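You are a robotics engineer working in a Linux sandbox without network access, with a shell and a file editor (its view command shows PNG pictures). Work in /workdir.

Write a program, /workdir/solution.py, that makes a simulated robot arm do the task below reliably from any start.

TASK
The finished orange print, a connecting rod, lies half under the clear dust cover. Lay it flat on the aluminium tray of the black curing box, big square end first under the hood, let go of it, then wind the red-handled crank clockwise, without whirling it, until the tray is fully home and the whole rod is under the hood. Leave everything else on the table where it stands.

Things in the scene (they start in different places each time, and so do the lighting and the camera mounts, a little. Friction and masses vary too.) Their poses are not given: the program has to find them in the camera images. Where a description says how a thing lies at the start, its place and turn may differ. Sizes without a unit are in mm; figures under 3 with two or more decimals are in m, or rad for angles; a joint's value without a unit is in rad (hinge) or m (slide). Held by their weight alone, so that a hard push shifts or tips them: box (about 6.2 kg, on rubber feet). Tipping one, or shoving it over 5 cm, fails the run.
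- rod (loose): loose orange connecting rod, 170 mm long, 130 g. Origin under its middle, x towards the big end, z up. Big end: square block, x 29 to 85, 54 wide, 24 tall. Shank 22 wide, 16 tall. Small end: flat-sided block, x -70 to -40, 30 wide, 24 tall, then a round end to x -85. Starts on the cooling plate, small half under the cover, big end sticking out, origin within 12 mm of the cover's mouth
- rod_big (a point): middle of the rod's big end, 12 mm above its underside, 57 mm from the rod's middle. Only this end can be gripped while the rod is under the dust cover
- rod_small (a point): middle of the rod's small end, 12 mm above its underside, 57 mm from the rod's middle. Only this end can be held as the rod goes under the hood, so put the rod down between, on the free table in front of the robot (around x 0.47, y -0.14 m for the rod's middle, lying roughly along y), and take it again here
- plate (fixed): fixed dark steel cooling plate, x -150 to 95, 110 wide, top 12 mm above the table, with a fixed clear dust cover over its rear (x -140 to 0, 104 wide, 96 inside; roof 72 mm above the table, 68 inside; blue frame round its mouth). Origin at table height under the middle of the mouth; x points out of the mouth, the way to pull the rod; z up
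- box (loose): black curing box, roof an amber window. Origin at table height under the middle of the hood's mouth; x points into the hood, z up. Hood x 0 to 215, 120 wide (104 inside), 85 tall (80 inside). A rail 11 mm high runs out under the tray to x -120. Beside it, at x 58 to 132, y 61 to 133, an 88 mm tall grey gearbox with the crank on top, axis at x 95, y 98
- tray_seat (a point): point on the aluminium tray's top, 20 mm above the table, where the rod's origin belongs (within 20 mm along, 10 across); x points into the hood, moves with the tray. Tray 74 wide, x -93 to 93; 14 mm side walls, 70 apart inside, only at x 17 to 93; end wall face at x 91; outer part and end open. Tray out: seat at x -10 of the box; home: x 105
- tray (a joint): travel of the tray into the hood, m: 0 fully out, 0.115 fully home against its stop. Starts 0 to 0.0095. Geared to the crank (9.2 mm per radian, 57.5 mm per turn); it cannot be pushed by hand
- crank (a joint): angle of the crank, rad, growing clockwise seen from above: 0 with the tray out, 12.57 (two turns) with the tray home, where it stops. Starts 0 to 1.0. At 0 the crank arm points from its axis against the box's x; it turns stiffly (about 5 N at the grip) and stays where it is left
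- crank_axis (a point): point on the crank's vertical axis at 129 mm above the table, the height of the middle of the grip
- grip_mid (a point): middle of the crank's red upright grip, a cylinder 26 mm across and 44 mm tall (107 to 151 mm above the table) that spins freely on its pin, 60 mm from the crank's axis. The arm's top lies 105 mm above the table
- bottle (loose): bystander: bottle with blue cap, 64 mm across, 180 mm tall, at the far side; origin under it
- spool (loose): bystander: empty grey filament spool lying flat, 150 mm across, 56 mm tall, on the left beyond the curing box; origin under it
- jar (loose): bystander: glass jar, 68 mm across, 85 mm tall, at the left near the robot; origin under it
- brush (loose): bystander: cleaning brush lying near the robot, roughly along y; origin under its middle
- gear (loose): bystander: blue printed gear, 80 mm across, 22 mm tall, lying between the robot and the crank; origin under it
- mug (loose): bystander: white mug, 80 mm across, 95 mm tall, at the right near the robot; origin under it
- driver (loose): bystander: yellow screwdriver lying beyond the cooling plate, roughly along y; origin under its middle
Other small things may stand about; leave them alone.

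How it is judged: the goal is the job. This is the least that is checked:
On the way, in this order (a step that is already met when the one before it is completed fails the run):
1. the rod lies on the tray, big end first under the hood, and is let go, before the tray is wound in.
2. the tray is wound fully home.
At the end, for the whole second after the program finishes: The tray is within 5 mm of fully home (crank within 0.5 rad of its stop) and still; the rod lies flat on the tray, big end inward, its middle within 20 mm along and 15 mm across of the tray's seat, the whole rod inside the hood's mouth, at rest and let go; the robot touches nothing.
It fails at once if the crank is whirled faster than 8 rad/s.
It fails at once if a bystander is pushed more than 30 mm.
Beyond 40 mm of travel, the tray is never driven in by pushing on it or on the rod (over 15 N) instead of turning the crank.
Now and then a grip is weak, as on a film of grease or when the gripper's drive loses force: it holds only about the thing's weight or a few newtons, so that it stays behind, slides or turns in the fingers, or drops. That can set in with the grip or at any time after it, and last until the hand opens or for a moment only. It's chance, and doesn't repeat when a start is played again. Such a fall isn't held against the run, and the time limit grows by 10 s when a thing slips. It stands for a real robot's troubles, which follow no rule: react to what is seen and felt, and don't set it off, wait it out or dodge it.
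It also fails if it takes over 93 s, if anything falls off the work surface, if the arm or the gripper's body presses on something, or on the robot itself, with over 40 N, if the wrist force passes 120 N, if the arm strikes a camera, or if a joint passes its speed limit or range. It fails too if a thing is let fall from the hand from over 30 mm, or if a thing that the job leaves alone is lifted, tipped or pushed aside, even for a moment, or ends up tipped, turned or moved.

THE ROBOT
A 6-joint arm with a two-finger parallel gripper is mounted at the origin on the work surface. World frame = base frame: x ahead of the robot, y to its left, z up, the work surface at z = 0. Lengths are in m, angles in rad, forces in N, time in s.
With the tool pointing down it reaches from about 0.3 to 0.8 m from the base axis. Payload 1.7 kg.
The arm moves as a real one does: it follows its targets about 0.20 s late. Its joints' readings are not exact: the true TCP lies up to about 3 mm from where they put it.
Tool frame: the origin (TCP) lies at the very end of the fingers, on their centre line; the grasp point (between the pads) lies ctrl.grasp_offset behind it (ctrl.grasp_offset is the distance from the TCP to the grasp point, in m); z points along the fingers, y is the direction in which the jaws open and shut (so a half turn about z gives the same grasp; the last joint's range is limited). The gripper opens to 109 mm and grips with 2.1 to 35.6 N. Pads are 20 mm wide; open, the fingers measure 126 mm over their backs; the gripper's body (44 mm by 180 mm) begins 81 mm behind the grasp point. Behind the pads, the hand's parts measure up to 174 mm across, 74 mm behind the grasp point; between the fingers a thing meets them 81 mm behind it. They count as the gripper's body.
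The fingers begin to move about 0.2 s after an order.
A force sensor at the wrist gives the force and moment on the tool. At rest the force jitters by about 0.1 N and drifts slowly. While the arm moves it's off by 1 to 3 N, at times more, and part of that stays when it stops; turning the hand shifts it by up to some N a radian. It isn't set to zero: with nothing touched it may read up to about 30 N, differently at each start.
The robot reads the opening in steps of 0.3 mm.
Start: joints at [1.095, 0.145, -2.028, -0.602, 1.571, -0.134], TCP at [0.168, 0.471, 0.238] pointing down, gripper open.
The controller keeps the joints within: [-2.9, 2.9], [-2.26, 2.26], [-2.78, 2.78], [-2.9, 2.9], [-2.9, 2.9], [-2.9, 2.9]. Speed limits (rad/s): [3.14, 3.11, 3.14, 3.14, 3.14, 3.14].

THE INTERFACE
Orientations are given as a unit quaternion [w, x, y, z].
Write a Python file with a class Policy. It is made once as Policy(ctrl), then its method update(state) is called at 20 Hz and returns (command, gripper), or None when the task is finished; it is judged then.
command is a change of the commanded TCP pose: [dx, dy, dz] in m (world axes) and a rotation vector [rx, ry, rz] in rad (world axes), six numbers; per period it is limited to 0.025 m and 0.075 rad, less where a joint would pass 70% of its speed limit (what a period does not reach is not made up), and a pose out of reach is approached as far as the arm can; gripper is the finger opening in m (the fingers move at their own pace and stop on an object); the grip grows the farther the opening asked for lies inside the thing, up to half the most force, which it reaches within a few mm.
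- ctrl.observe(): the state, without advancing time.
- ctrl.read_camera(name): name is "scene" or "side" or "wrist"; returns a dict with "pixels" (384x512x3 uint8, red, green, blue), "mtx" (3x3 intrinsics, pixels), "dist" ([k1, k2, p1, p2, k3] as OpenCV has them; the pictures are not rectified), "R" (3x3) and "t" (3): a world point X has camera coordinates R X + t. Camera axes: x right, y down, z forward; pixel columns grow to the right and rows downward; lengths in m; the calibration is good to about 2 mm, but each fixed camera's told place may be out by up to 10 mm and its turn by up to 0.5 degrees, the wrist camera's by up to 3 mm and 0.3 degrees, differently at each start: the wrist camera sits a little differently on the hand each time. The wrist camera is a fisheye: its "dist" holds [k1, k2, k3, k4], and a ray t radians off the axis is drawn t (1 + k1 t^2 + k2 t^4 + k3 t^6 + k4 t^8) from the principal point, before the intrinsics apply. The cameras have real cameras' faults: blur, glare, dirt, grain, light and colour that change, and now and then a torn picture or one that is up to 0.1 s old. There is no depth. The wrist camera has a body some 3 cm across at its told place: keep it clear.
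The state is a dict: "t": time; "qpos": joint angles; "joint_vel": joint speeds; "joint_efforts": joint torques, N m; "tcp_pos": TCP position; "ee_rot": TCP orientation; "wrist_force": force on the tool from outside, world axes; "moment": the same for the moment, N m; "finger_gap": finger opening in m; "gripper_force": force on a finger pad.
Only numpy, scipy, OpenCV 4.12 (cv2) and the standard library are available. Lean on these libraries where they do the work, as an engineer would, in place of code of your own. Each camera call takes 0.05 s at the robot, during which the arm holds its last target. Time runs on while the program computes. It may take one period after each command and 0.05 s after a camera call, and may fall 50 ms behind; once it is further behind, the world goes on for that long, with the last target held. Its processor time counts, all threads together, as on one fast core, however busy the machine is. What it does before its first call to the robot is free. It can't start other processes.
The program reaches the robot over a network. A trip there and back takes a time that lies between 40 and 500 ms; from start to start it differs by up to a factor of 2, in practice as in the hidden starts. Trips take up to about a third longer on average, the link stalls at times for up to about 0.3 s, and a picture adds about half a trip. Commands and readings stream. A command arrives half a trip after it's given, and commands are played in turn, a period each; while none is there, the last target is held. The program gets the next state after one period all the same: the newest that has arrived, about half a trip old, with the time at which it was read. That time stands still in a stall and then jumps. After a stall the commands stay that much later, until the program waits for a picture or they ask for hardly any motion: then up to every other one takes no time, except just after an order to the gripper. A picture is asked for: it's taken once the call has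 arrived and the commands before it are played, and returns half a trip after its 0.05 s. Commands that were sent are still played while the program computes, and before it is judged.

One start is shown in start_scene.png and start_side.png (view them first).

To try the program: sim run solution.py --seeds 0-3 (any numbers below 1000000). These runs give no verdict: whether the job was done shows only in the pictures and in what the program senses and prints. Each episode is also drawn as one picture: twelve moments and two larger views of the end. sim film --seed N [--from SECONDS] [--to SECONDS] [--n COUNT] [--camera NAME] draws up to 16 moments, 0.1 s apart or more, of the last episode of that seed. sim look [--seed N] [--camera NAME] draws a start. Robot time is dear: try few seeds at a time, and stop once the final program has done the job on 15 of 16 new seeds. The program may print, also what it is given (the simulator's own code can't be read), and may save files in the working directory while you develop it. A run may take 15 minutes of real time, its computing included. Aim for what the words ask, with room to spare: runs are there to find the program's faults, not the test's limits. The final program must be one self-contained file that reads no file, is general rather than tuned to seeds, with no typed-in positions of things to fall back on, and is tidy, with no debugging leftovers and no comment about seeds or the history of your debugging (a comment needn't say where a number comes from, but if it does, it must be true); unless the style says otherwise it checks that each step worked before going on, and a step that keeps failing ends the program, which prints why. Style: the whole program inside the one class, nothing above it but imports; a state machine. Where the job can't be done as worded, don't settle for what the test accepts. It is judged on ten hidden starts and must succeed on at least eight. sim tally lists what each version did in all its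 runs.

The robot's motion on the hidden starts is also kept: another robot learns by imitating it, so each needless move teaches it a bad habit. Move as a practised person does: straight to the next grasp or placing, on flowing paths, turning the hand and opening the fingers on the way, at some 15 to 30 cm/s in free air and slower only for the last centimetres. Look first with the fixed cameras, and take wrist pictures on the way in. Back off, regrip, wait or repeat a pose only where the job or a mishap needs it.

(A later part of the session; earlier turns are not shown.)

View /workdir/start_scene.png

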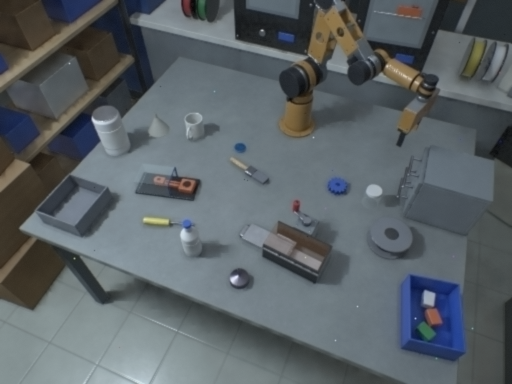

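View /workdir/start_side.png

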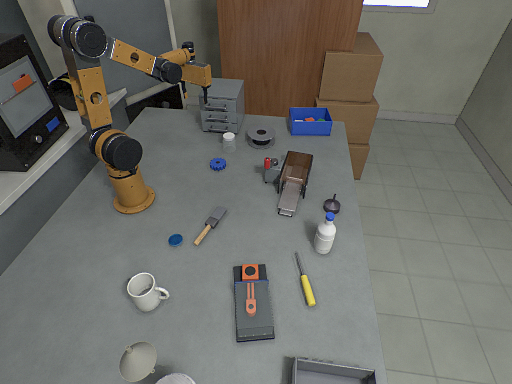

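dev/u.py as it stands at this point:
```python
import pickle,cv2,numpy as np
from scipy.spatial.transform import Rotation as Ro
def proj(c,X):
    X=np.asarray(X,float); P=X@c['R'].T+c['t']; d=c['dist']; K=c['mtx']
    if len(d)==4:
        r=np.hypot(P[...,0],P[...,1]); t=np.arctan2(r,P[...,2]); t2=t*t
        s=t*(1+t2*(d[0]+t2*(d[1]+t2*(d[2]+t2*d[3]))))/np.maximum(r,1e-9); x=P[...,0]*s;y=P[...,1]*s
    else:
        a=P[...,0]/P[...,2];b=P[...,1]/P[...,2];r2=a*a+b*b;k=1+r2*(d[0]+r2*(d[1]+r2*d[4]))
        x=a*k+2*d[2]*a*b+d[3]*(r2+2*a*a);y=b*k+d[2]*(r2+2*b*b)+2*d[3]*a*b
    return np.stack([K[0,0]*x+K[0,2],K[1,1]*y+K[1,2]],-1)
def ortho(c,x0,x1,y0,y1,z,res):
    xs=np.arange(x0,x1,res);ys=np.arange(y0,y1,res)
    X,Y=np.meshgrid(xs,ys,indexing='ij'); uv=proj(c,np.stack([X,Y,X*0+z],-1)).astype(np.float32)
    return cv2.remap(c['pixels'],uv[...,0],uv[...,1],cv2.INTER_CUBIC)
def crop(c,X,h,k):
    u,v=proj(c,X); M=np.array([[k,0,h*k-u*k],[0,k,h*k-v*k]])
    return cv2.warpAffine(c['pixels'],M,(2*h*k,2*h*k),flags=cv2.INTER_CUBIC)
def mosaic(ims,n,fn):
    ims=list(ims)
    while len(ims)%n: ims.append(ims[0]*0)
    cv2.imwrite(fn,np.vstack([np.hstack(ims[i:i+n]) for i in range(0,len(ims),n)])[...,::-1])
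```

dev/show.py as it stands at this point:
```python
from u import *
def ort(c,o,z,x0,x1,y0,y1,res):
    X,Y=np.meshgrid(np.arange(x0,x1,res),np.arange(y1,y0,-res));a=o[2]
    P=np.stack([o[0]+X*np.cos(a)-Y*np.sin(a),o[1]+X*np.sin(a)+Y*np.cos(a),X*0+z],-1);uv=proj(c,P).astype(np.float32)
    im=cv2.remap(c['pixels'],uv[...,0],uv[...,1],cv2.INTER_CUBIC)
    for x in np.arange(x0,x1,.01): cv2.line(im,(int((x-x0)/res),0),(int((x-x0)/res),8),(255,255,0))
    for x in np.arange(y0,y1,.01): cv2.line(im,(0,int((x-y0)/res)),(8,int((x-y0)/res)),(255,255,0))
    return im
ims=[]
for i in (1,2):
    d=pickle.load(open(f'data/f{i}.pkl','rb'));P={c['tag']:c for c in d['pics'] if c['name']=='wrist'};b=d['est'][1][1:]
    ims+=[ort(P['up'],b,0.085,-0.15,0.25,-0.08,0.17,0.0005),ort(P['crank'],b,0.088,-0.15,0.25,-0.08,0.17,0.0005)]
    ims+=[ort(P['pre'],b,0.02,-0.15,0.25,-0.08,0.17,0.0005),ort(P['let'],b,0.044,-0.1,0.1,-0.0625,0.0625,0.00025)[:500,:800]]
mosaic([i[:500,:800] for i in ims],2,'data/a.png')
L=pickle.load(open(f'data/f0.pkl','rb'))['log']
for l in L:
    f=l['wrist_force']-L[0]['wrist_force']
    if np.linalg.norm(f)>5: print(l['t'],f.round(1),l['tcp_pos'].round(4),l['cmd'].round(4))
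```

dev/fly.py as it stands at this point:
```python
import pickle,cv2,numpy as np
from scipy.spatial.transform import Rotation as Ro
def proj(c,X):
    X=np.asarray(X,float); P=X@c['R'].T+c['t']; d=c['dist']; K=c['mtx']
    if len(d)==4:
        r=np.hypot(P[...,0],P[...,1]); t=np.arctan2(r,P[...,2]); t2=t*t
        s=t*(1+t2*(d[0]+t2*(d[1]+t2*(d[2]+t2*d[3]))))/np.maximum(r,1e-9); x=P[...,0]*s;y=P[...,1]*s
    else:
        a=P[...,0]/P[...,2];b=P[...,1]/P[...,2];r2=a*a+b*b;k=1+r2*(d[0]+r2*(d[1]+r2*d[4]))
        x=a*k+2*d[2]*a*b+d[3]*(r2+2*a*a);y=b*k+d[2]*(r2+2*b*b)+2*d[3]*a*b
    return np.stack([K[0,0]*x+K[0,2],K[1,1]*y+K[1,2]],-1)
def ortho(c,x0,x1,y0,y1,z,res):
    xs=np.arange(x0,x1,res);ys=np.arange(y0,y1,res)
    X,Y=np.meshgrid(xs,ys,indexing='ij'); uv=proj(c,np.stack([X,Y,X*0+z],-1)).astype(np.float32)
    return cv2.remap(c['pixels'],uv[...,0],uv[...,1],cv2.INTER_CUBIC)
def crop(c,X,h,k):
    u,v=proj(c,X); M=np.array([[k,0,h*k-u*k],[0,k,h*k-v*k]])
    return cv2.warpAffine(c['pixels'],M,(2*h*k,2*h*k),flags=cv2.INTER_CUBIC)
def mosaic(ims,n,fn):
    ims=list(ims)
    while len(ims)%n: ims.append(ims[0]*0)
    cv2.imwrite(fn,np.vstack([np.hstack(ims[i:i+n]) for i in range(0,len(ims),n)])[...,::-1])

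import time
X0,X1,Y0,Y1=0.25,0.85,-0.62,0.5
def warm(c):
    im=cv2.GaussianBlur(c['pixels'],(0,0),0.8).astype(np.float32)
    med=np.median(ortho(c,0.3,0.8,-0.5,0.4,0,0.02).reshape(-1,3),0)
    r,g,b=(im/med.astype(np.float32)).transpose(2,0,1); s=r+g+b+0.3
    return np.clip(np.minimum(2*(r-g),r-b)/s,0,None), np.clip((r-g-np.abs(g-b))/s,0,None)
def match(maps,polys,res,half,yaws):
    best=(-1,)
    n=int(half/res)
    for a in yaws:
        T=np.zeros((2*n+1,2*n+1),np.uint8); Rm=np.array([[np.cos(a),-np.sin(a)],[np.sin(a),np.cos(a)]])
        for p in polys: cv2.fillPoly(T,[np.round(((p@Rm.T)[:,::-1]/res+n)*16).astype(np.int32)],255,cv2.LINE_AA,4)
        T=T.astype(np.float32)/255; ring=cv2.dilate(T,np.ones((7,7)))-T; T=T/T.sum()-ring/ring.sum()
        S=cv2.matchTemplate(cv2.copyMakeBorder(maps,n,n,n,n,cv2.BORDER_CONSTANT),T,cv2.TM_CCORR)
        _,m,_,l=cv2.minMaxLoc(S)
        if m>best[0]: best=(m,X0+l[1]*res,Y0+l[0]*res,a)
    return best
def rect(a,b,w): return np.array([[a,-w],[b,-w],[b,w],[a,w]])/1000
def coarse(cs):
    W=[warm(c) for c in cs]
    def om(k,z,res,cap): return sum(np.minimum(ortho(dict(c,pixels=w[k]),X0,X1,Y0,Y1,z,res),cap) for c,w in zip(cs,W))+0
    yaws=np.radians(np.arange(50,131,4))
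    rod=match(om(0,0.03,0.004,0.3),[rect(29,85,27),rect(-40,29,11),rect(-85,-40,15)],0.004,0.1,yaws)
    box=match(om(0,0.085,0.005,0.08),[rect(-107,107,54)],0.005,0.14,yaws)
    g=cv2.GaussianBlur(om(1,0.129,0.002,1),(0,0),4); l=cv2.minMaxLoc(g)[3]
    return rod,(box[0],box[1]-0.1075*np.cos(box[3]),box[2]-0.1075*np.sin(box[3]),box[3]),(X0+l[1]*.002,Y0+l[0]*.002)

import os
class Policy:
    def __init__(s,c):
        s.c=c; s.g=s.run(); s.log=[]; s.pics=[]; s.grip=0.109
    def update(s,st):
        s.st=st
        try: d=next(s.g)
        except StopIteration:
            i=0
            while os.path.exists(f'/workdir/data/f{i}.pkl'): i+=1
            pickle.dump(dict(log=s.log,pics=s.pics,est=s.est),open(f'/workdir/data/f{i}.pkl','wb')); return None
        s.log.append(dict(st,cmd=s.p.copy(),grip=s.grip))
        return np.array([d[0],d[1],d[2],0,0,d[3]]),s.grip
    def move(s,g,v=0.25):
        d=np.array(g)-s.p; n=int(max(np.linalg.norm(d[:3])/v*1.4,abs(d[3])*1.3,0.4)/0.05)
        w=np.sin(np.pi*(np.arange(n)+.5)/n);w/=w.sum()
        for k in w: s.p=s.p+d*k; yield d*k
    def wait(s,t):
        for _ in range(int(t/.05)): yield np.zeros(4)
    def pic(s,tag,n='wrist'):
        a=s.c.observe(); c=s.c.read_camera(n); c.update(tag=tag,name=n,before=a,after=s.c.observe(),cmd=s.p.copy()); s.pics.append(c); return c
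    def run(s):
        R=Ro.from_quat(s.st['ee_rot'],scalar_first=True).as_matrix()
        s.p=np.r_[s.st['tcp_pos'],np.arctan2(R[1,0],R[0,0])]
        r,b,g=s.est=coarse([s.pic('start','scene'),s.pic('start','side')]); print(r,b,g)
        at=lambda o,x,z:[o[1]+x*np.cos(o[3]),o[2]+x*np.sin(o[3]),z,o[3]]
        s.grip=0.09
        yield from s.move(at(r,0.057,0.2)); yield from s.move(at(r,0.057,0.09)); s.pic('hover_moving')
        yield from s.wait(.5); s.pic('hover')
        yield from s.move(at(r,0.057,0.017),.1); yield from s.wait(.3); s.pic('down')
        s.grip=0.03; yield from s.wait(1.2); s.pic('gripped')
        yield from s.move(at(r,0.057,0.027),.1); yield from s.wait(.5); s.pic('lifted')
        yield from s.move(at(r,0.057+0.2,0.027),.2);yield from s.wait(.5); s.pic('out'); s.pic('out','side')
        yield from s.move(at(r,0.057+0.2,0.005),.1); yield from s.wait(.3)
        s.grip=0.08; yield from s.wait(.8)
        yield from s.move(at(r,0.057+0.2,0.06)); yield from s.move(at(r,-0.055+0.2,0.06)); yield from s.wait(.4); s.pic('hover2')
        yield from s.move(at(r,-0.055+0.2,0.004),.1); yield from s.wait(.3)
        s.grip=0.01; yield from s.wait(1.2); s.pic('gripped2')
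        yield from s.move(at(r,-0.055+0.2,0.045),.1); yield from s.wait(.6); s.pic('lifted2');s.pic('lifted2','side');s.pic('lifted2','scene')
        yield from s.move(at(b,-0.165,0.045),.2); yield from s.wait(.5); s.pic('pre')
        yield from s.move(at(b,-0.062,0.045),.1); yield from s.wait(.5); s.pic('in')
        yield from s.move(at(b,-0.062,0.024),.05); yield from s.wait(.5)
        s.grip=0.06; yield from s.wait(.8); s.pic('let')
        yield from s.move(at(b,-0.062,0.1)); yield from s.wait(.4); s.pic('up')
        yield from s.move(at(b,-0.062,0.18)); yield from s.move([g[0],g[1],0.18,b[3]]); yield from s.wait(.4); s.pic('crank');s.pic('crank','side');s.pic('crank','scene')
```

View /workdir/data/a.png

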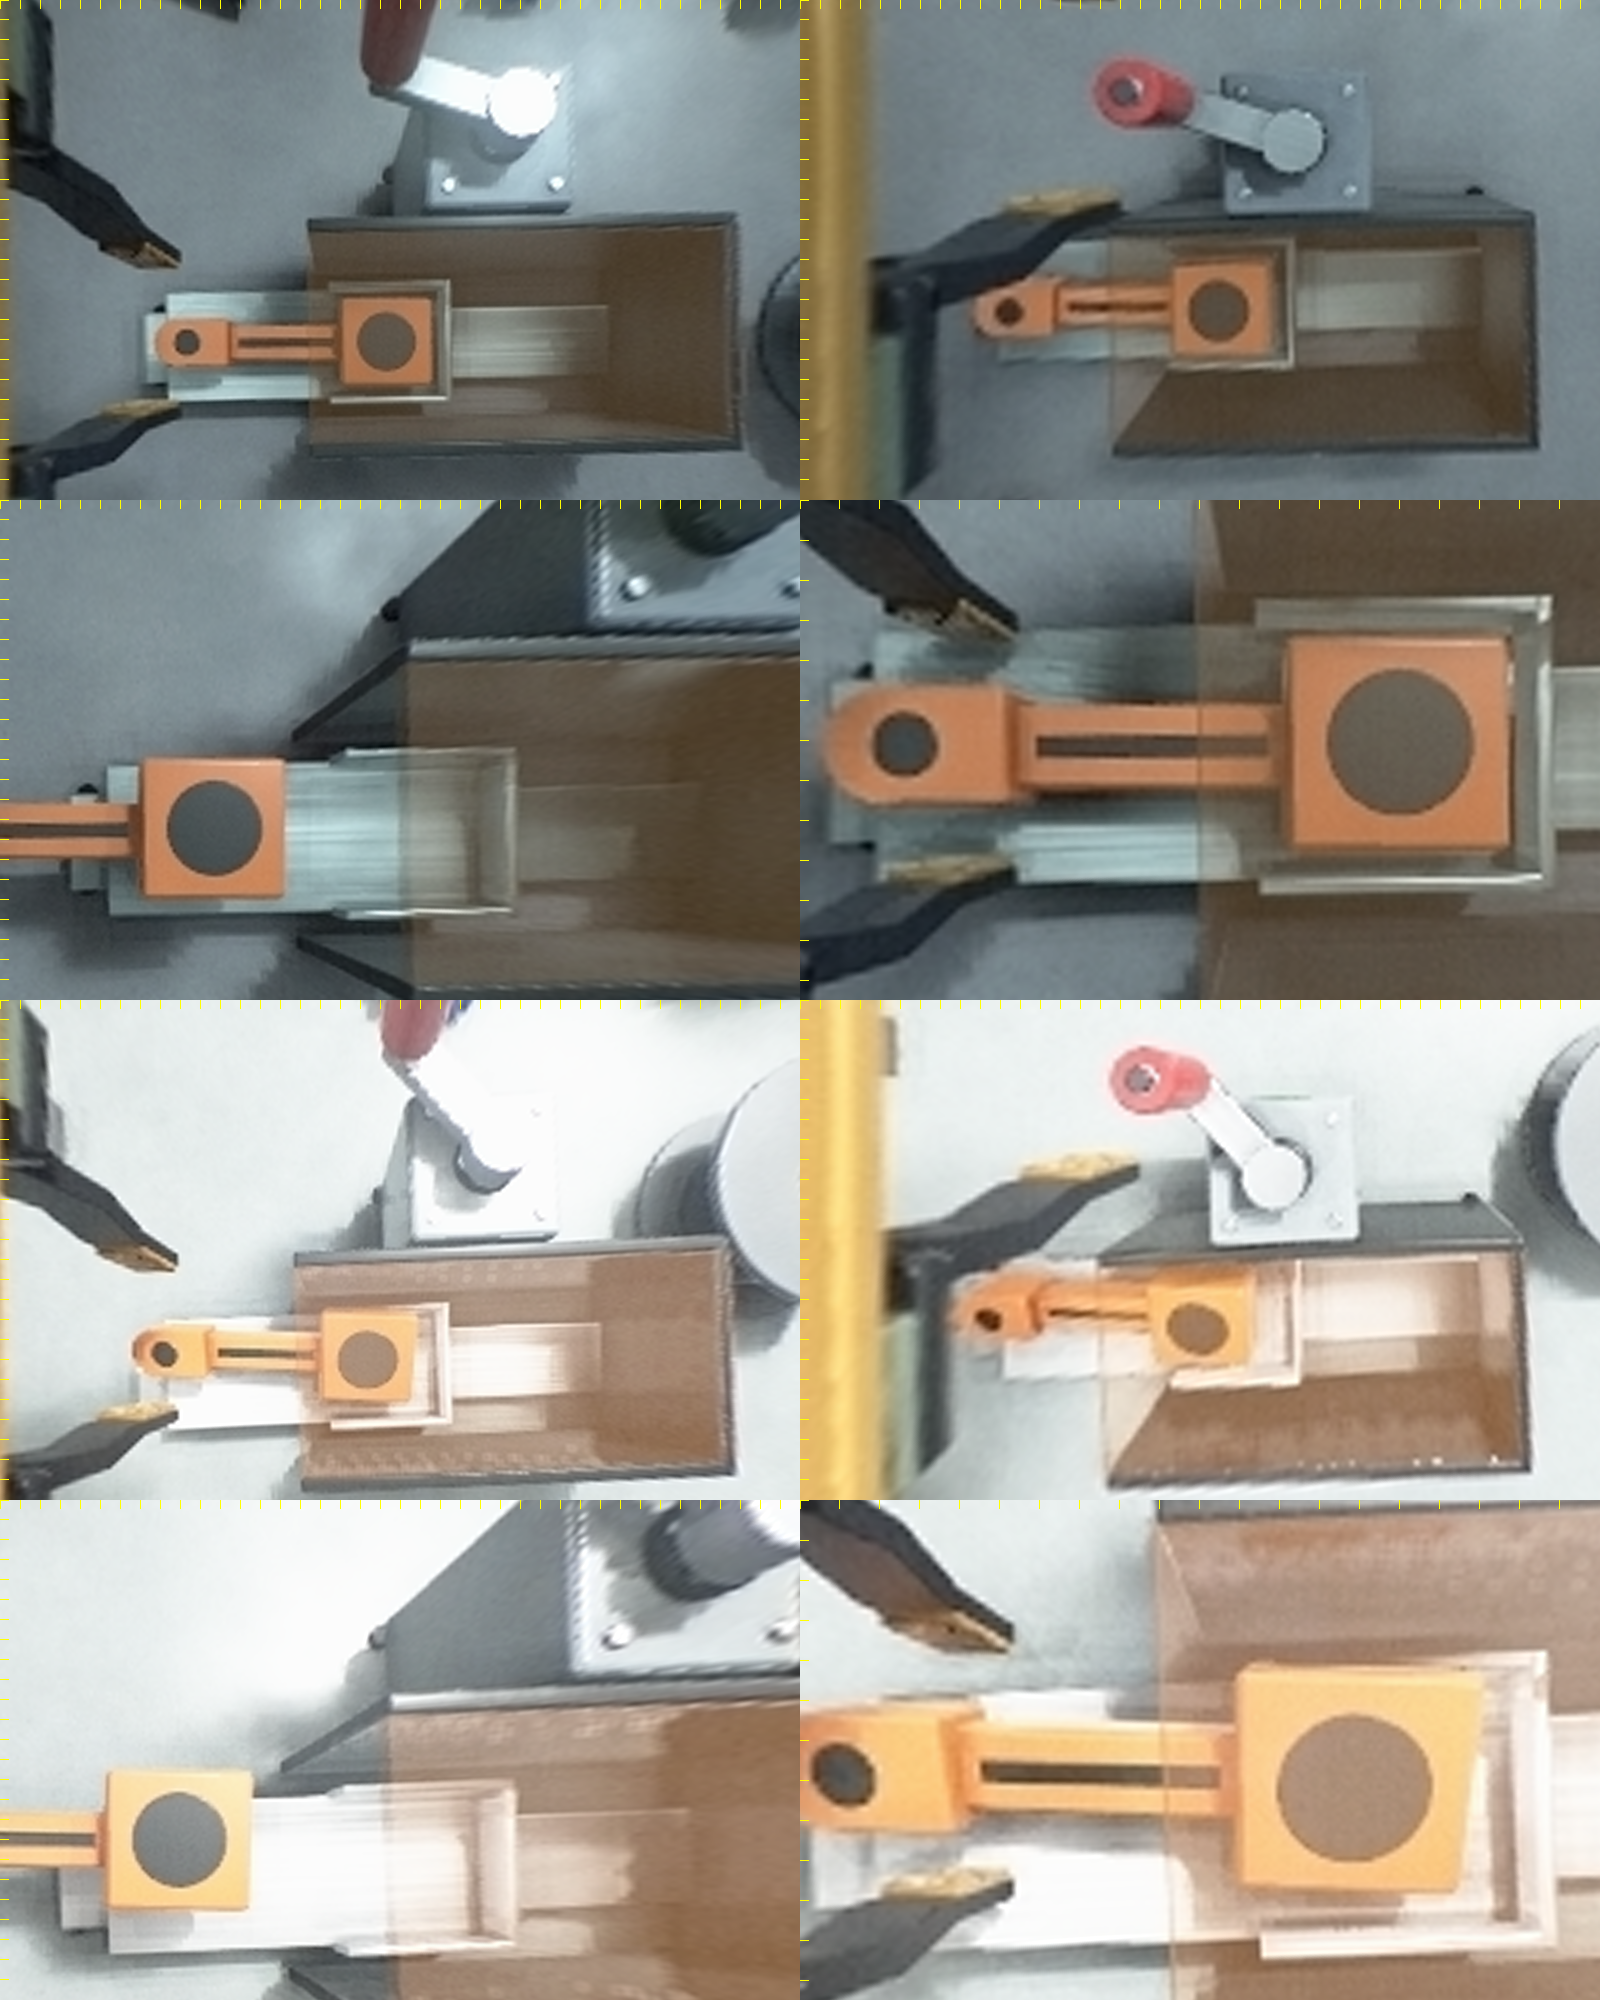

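```bash
cd /workdir; cat > dev/vis.py <<'E'
    # ------------------------------------------------------------------ geometry
    # A pose is (x, y, z, yaw, pitch). The hand's pose has its origin at the TCP, x towards the
    # wrist camera and z up the fingers, so that hand and rod share their axes in a grip.

    @staticmethod
    def _rot(pose):
        return Rotation.from_euler("ZY", pose[3:5]).as_matrix()

    def _world(self, pose, points):
        return np.asarray(points) @ self._rot(pose).T + pose[:3]

    def _local(self, pose, points):
        return (np.asarray(points) - pose[:3]) @ self._rot(pose)

    def _shift(self, pose, x=0.0, y=0.0, z=0.0):
        """The pose moved along its own axes."""
        return np.r_[self._world(pose, [x, y, z]), pose[3:]]

    @staticmethod
    def _rect(x0, x1, y0, y1):
        return np.array([[x0, y0], [x1, y0], [x1, y1], [x0, y1]]) / 1000

    @staticmethod
    def _disc(x, y, radius):
        a = np.linspace(0, 2 * np.pi, 24, endpoint=False)
        return np.c_[x + radius * np.cos(a), y + radius * np.sin(a)] / 1000

    @staticmethod
    def _model(prisms, marks=(), step=0.004):
        """Edge samples of upright prisms (outline, bottom, top, opaque) and of dark marks
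        (outline, height); heights in mm. A sample is its place, its direction and the
        normals of the two faces that meet there."""
        up, samples, solids = np.array([0.0, 0.0, 1.0]), [], []

        def edge(a, b, face1, face2):
            length = np.linalg.norm(b - a)
            n = max(1, round(length / step))
            samples.extend([a + (b - a) * (i + 0.5) / n, (b - a) / length, face1, face2]
                           for i in range(n))

        def sides(outline):
            a = np.c_[outline, np.zeros(len(outline))]
            b = np.roll(a, -1, 0)
            out = np.cross(b - a, up)
            out /= np.linalg.norm(out, axis=1, keepdims=True)
            return zip(a, b, out, np.roll(out, 1, 0))

        for outline, z0, z1, opaque in prisms:
            low, high = up * z0 / 1000, up * z1 / 1000
            for a, b, out, before in sides(outline):
                edge(a + high, b + high, up, out)
                edge(a + low, b + low, -up, out)
                edge(a + low, a + high, before, out)
            if opaque:
                solids.append([np.r_[outline.min(0), low[2]] + 5e-4,
                               np.r_[outline.max(0), high[2]] - 5e-4])
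        for outline, z in marks:
            for a, b, out, _ in sides(outline):
                edge(a + up * z / 1000, b + up * z / 1000, up, -up - 0.01 * out)
        return np.array(samples), np.array(solids).reshape(-1, 2, 3)

    def _make_models(self):
        rect, disc = self._rect, self._disc
        small_end = np.vstack([disc(-70, 0, 15)[6:19], [[-0.04, -0.015], [-0.04, 0.015]]])
        self.rod_model = self._model(
            [(rect(29, 85, -27, 27), 0, 24, True), (rect(-40, 29, -11, 11), 0, 16, True),
             (small_end, 0, 24, False)],
            [(disc(57, 0, 18.5), 24), (disc(-65, 0, 8), 24)])
        self.plate_model = self._model([(rect(-150, 95, -55, 55), 0, 12, True)], step=0.005)
        self.grip_model = self._model([(disc(0, 0, 13), 107, 151, False)])

    def _box_model(self, travel):
        rect, seat = self._rect, 1000 * (self.SEAT_OUT + travel)
        return self._model(
            [(rect(0, 215, 52, 60), 5, 85, True), (rect(0, 215, -60, -52), 5, 85, True),
             (rect(0, 207, -52, 52), 84, 85, False), (rect(207, 215, -52, 52), 5, 85, True),
             (rect(58, 132, 61, 133), 5, 88, True), (self._disc(95, 98, 15), 88, 106, False),
             (rect(seat - 93, seat + 93, -37, 37), 17, 20, True)], step=0.007)

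    # ------------------------------------------------------------------ vision

    @staticmethod
    def _project(pic, points):
        cam = np.asarray(points) @ pic["R"].T + pic["t"]
        flat = cam.reshape(-1, 1, 3).copy()
        flat[..., 2] = np.maximum(flat[..., 2], 1e-3)
        project = cv2.fisheye.projectPoints if len(pic["dist"]) == 4 else cv2.projectPoints
        pixels = project(flat, np.zeros(3), np.zeros(3), pic["mtx"], pic["dist"])[0]
        return pixels.reshape(cam.shape[:-1] + (2,))

    def _sample(self, pic, image, points):
        return cv2.remap(image, self._project(pic, points).astype(np.float32), None, cv2.INTER_LINEAR)

    def _develop(self, pic):
        """Adds the camera's place and colour maps, balanced on the grey table, to a picture."""
        pic["eye"] = -pic["R"].T @ pic["t"]
        image = cv2.GaussianBlur(pic["pixels"].astype(np.float32), (0, 0), 0.7)
        grey = np.median(image[70:230:4, 150:360:4].reshape(-1, 3), axis=0)
        r, g, b = cv2.split(image / np.maximum(grey, 10))
        pic["colour"] = cv2.merge([np.sqrt(r), np.sqrt(g), np.sqrt(b)])
        pic["orange"], pic["red"] = r - b, r - g - np.abs(g - b)
        pic["warm"] = np.clip(np.minimum(2 * (r - g), r - b) / (r + g + b + 0.3), 0, None)
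        return pic

    def _hidden(self, eye, points, pose, solids):
        """Which of the points lie behind one of the boxes of a thing at this pose."""
        start = self._local(pose, eye)
        ray = self._local(pose, points) - start + 1e-9
        reach = (solids[None] - start) / ray[:, None, None]
        enter, leave = reach.min(2).max(2), reach.max(2).min(2)
        return ((enter < leave) & (enter < 1) & (leave > 0)).any(1)

    def _fit(self, pic, model, pose, spread, channel, screens=()):
        """Moves a model, by about `spread` at most, until its edges lie on the picture's.
        In a one-colour map only the outline counts, bright inside. Returns the pose and the
        share of the visible edge samples that found an edge."""
        (samples, solids), image = model, pic[channel]
        prior, spread, pose = pose, np.asarray(spread) + 1e-6, pose.copy()
        steps = np.arange(-30, 30.1, 0.5)
        for search, window in ((1.0, 1.5), (0.0, 1.0), (0.0, 0.8)):
            place, along, face1, face2 = (samples @ self._rot(pose).T).transpose(1, 0, 2)
            place = place + pose[:3]
            view = pic["eye"] - place
            front1, front2 = (face1 * view).sum(1) > 0, (face2 * view).sum(1) > 0
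            seen = front1 != front2 if image.ndim == 2 else front1 | front2
            for owner, boxes in ((pose, solids), *pic["screens"], *screens):
                seen &= ~self._hidden(pic["eye"], place, owner, boxes)
            seen &= view @ pic["R"][2] < -0.3 * np.linalg.norm(view, axis=1)
            if seen.sum() < 12:
                return prior, 0.0
            normal = np.cross(along, view)
            normal *= np.sign((normal * (face1 + face2)).sum(1, keepdims=True) + 1e-12)
            place, along, normal = place[seen], along[seen], normal[seen]
            nudged = [self._world(pose + d, samples[seen, 0]) for d in 1e-4 * np.eye(5)]
            uv = self._project(pic, [place, place + 1e-4 * along, place + 1e-3 * normal, *nudged])
            uv, tangent, outward, moved = uv[0], uv[1] - uv[0], uv[2] - uv[0], uv[3:] - uv[0]
            across = tangent[:, ::-1] * [1, -1] / (np.linalg.norm(tangent, axis=1, keepdims=True) + 1e-12)
            across *= np.sign((across * outward).sum(1, keepdims=True))
            jacobian = (moved * across).sum(2).T / 1e-4 * spread
            lines = (uv[:, None] + steps[:, None] * across[:, None]).astype(np.float32)
            slope = np.gradient(cv2.remap(image, lines, None, cv2.INTER_LINEAR, borderMode=cv2.BORDER_REPLICATE), axis=1)
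            edges = np.maximum(-slope, 0) if image.ndim == 2 else np.linalg.norm(slope, axis=2)
            floor = 3 * np.median(np.abs(slope)) + (0.03 if image.ndim == 2 else 0.012)
            change = np.zeros(5)
            if search:
                votes = cv2.GaussianBlur(edges / (edges + floor), (9, 1), 1.2)
                index = np.clip(np.rint(2 * self.trials @ jacobian.T) + 60, 0, 120).astype(int)
                change = self.trials[votes[np.arange(len(votes)), index].sum(1).argmax()].copy()
            for _ in range(6):
                expected = jacobian @ change
                near = edges ** 2 * np.exp(-0.5 * ((steps - expected[:, None]) / window) ** 2)
                strength = near.sum(1) / (5 * window) + 1e-12
                offset = near @ steps / (near.sum(1) + 1e-12) - expected
                weight = strength / (strength + floor ** 2) / (1 + offset ** 2)
                pull = jacobian.T @ (weight * offset) - 0.5 * ((pose - prior) / spread + change)
                change += np.linalg.solve(jacobian.T * weight @ jacobian + 0.5 * np.eye(5), pull)
            pose += change * spread
            DBG(pic, uv + across * (jacobian @ change)[:, None], weight)
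        return pose, float(np.mean(weight > 0.3))
E
cat > dev/tv.py <<'E'
import sys,time; sys.path.insert(0,'dev')
from u import *
from scipy.spatial.transform import Rotation
from scipy.stats import qmc
last={}
def DBG(p,uv,w): last['d']=(uv,w)
exec("class V:\n    SEAT_OUT=-0.01\n"+open('dev/vis.py').read())
v=V();v._make_models();v.trials=2*qmc.Sobol(5,seed=0).random(4096)-1
np.set_printoptions(suppress=True,linewidth=200)
def hand(c):
    st=c['after'];R=Ro.from_quat(st['ee_rot'],scalar_first=True).as_matrix();h=np.r_[st['tcp_pos'],np.arctan2(R[1,0],R[0,0]),0];g=st['finger_gap']/2
    return h,np.array([[[-.024,-.092,.085],[.024,.092,.2]],[[-.011,g-.001,0],[.011,g+.012,.09]],[[-.011,-g-.012,0],[.011,-g+.001,.09]],[[-.011,g+.008,.03],[.011,g+.03,.09]],[[-.011,-g-.03,.03],[.011,-g-.008,.09]]])
ims=[]
for i in range(3):
    d=pickle.load(open(f'data/f{i}.pkl','rb'));r,b,g=d['est'];b=np.array([b[1],b[2],0,b[3],0]);r=np.array([r[1],r[2],.012,r[3],0])
    for c in d['pics']:
        if c['name']!='wrist':continue
        t=time.time();v._develop(c);h=hand(c);c['screens']=[h];tag=c['tag'];im=cv2.resize(c['pixels'],None,fx=3,fy=3,interpolation=cv2.INTER_CUBIC)
        def F(n,m,p,s,ch,sc=()):
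            t=time.time();p,q=v._fit(c,m,p,s,ch,sc);print(i,tag,n,(p*1e3).round(1),round(q,2),len(last['d'][1]),round(time.time()-t,3), (v._local(h[0],p[:3])*1e3).round(1) if n=='rod' else '')
            for (x,y),w in zip(*last['d']): cv2.circle(im,(int((x*3+1)*16),int((y*3+1)*16)),24,(0,255,0) if w>.3 else (255,0,255),-1,cv2.LINE_AA,4)
            return p
        if tag in('hover','hover_moving'):
            rr=F('rod',v.rod_model,r,[.02,.02,.01,.2,0],'orange');F('plate',v.plate_model,rr*[1,1,0,1,1],[.02,.02,.003,.12,0],'colour')
        if tag in('gripped','out'): rr=F('rod',v.rod_model,v._shift(h[0],-.057,0,-.005),[.015,.015,.005,.05,.1],'orange')
        if tag=='hover2': rr=F('rod',v.rod_model,v._shift(h[0],.055,0,-.06),[.02,.02,.005,.1,0],'orange')
        if tag in('gripped2','lifted2','pre','in','let'): rr=F('rod',v.rod_model,v._shift(h[0],.055,0,-.004),[.015,.015,.005,.05,.2],'orange')
        if tag in('up','crank'): rr=F('rod',v.rod_model,v._shift(b,-.007,0,.02),[.015,.015,.005,.1,0],'orange')
        if tag in('out','hover2','gripped2','lifted2','pre','let','up','crank'): F('box',v._box_model(.005),b,[.02,.02,.004,.12,0],'colour',[(rr,v.rod_model[1])])
        if tag in('up','crank'): F('grip',v.grip_model,np.r_[g,0,0,0],[.02,.02,.002,0,0],'red')
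        if tag in('hover','gripped2','pre','crank'): ims.append(im[60:800,480:1100])
mosaic(ims,4,'data/a.png')
E
python3 dev/tv.py
```

View /workdir/data/a.png

```text
0 hover_moving rod [ 509.4 -416.1    7.2 1220.1    0. ] 0.92 101 0.015 [-76.9   6.6 -95.7]
0 hover_moving plate [ 514.5 -408.5    2.6 1258.6    0. ] 1.0 89 0.011 
0 hover rod [ 509.2 -415.9    7.5 1217.1    0. ] 0.93 107 0.014 [-76.7   6.8 -83.7]
0 hover plate [ 514.7 -408.5    2.2 1263.9    0. ] 1.0 93 0.011 
0 gripped rod [ 513.3 -419.2   11.  1196.3   12.7] 1.0 39 0.009 [-78.4   1.6  -6.9]
0 out rod [ 581.7 -231.6   20.9 1191.9    4.8] 1.0 40 0.008 [-78.4   1.7  -7.2]
0 out box [ 588.1  138.6   -3.2 1361.2    0. ] 0.71 139 0.024 
0 hover2 rod [ 581.6 -227.9   -0.6 1168.3    0. ] 0.95 186 0.031 [ 35.5   2.4 -60.7]
0 hover2 box [ 589.8  139.2   -2.9 1353.7    0. ] 0.97 74 0.017 
0 gripped2 rod [ 585.3 -228.7   -0.3 1225.6   48.5] 0.83 142 0.016 [37.2 -0.8 -5.3]
0 gripped2 box [ 592.6  149.8    0.  1361.4    0. ] 0.0 142 0.004 
0 lifted2 rod [ 585.1 -228.8   40.1 1225.4   55.4] 0.83 142 0.023 [37.1 -0.7 -5.6]
0 lifted2 box [ 588.2  139.3   -2.5 1376.4   -0. ] 1.0 53 0.016 
0 pre rod [ 567.1   24.4   40.1 1366.3   63.8] 0.84 142 0.016 [36.8 -0.9 -5.8]
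0 pre box [ 590.   136.4    1.8 1360.3    0. ] 0.66 375 0.056 
0 in rod [ 588.6  125.5   40.2 1365.5   57.3] 0.84 142 0.019 [37.1 -0.9 -5.6]
0 let rod [ 588.8  126.    20.1 1365.6   45.8] 0.85 162 0.019 [37.3 -0.9 -4.9]
0 let box [ 590.   137.2    2.1 1367.1   -0. ] 0.65 460 0.076 
0 up rod [ 589.2  126.3   19.7 1361.9    0. ] 0.9 188 0.023 [ 37.9  -2.  -78.9]
0 up box [ 590.5  136.9    2.  1364.8   -0. ] 0.69 574 0.085 
0 up grip [476.3 201.1  -0.3  -0.    0. ] 0.52 46 0.01 
0 crank rod [ 594.   122.6   13.9 1352.6    0. ] 0.83 116 0.02 [ -65.9 -128.2 -166.5]
0 crank box [ 590.1  135.8    5.6 1367.6    0. ] 0.73 537 0.091 
0 crank grip [477.1 199.1  -0.4  -0.    0. ] 1.0 46 0.009 
1 hover_moving rod [ 493.7 -339.1    7.9 1573.5    0. ] 0.95 111 0.022 [-60.2   5.1 -97.4]
1 hover_moving plate [ 487.7 -334.3    6.4 1551.8    0. ] 1.0 94 0.017 
1 hover rod [ 493.7 -339.3    7.7 1574.8    0. ] 0.96 115 0.02 [-60.6   4.7 -83.7]
1 hover plate [ 487.8 -334.6    4.9 1564.3    0. ] 1.0 98 0.019 
1 gripped rod [ 495.6 -339.9   10.7 1560.5   13.3] 0.95 66 0.015 [-61.3   2.7  -7.2]
1 out rod [ 495.3 -140.9   20.1 1558.6   16.1] 1.0 66 0.015 [-62.    2.9  -7.7]
1 out box [ 644.3  123.1    1.4 1807.5    0. ] 0.85 212 0.049 
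1 hover2 rod [ 495.  -136.8   -0.2 1556.6    0. ] 0.91 212 0.031 [ 52.7   3.3 -61.1]
1 hover2 box [ 644.6  122.3   -0.6 1816.4   -0. ] 0.86 154 0.041 
1 gripped2 rod [ 496.1 -136.3    0.1 1580.8   55.9] 0.9 188 0.028 [54.3  2.1 -4.8]
1 gripped2 box [ 644.6  121.3   -0.2 1820.     0. ] 0.97 62 0.031 
1 lifted2 rod [ 495.9 -136.3   40.2 1581.1   61.3] 0.9 188 0.029 [54.3  2.2 -5.3]
1 lifted2 box [ 646.   123.6   -3.5 1831.8   -0. ] 0.87 132 0.047 
1 pre rod [ 668.3   11.2   40.9 1791.4   59.6] 0.9 188 0.029 [54.2  2.3 -5. ]
1 pre box [ 645.   124.     2.5 1790.5   -0. ] 0.7 322 0.064 
1 in rod [ 647.2  112.    40.7 1789.9   55.3] 0.89 188 0.027 [54.2  2.  -5.2]
1 let rod [ 647.2  112.6   20.8 1791.    24.5] 0.89 196 0.028 [54.5  1.7 -3.5]
1 let box [ 645.3  124.3    5.5 1795.4   -0. ] 0.67 436 0.086 
1 up rod [ 647.4  112.2   20.3 1785.7    0. ] 0.88 212 0.03 [ 54.    1.2 -77.9]
1 up box [ 645.5  124.2    6.2 1801.3   -0. ] 0.71 576 0.117 
1 up grip [518.  134.7  -0.4  -0.   -0. ] 0.35 46 0.012 
1 crank rod [ 653.8  110.8   12.2 1789.     0. ] 0.88 121 0.022 [ -53.  -118.6 -168. ]
1 crank box [ 646.3  124.4    4.8 1808.6   -0. ] 0.86 552 0.091 
1 crank grip [522.2 132.6  -0.5   0.    0. ] 1.0 46 0.012 
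2 hover_moving rod [ 525.  -302.8   14.4 1707.    -0. ] 0.88 102 0.02 [-68.8  -4.6 -89.5]
2 hover_moving plate [ 531.  -300.1    1.6 1761.9    0. ] 1.0 80 0.017 
2 hover rod [ 524.9 -303.4   12.7 1705.8   -0. ] 0.94 108 0.02 [-69.4  -4.8 -78.6]
2 hover plate [ 531.3 -299.7    1.8 1765.     0. ] 1.0 84 0.019 
2 gripped rod [ 522.4 -305.4   11.3 1725.2  -14.9] 0.96 51 0.015 [-71.3  -2.2  -6.5]
2 out rod [ 494.4 -108.3   18.1 1721.1  -16.2] 0.92 51 0.015 [-71.8  -2.   -9.7]
2 out box [ 591.9  134.     1.  1329.7    0. ] 0.85 304 0.061 
2 hover2 rod [ 495.1 -107.8    1.  1710.5    0. ] 0.91 188 0.028 [ 39.2  -2.6 -59.9]
2 hover2 box [ 589.5  131.5    3.  1342.6   -0. ] 0.93 240 0.048 
2 gripped2 rod [ 494.3 -107.9    1.8 1702.7   57.9] 0.82 156 0.027 [40.3 -1.8 -3.1]
2 gripped2 box [ 590.1  131.9    0.6 1338.9    0. ] 0.94 102 0.034 
2 lifted2 rod [ 494.2 -108.    41.9 1704.1   67.5] 0.81 156 0.026 [40.2 -1.8 -3.6]
2 lifted2 box [ 589.6  131.4    2.6 1340.4   -0. ] 0.92 178 0.041 
2 pre rod [ 542.5   15.9   42.5 1285.4   63.5] 0.8 156 0.025 [39.9 -1.8 -3.4]
2 pre box [ 590.5  132.6    1.5 1331.9   -0. ] 0.78 340 0.064 
2 in rod [ 571.6  115.2   42.8 1291.6   21.4] 0.37 144 0.025 [40.  -2.2 -3. ]
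2 let rod [ 575.4  115.5   26.9 1259.8   22.2] 0.39 159 0.028 [41.3 -5.9  2.7]
2 let box [ 590.5  132.1    2.5 1331.1   -0. ] 0.68 453 0.087 
2 up rod [ 575.5  116.    24.4 1267.    -0. ] 0.51 190 0.029 [ 42.2  -7.2 -73.3]
2 up box [ 590.9  132.     4.  1332.1   -0. ] 0.79 570 0.115 
2 up grip [459.8 221.9  -0.9   0.    0. ] 0.43 46 0.012 
2 crank rod [ 577.7  112.2   18.  1241.9    0. ] 0.55 121 0.021 [ -76.5 -146.2 -162.7]
2 crank box [ 590.6  132.6    6.8 1339.8   -0. ] 0.84 588 0.092 
2 crank grip [464.1 217.3  -1.   -0.    0. ] 1.0 46 0.011
```

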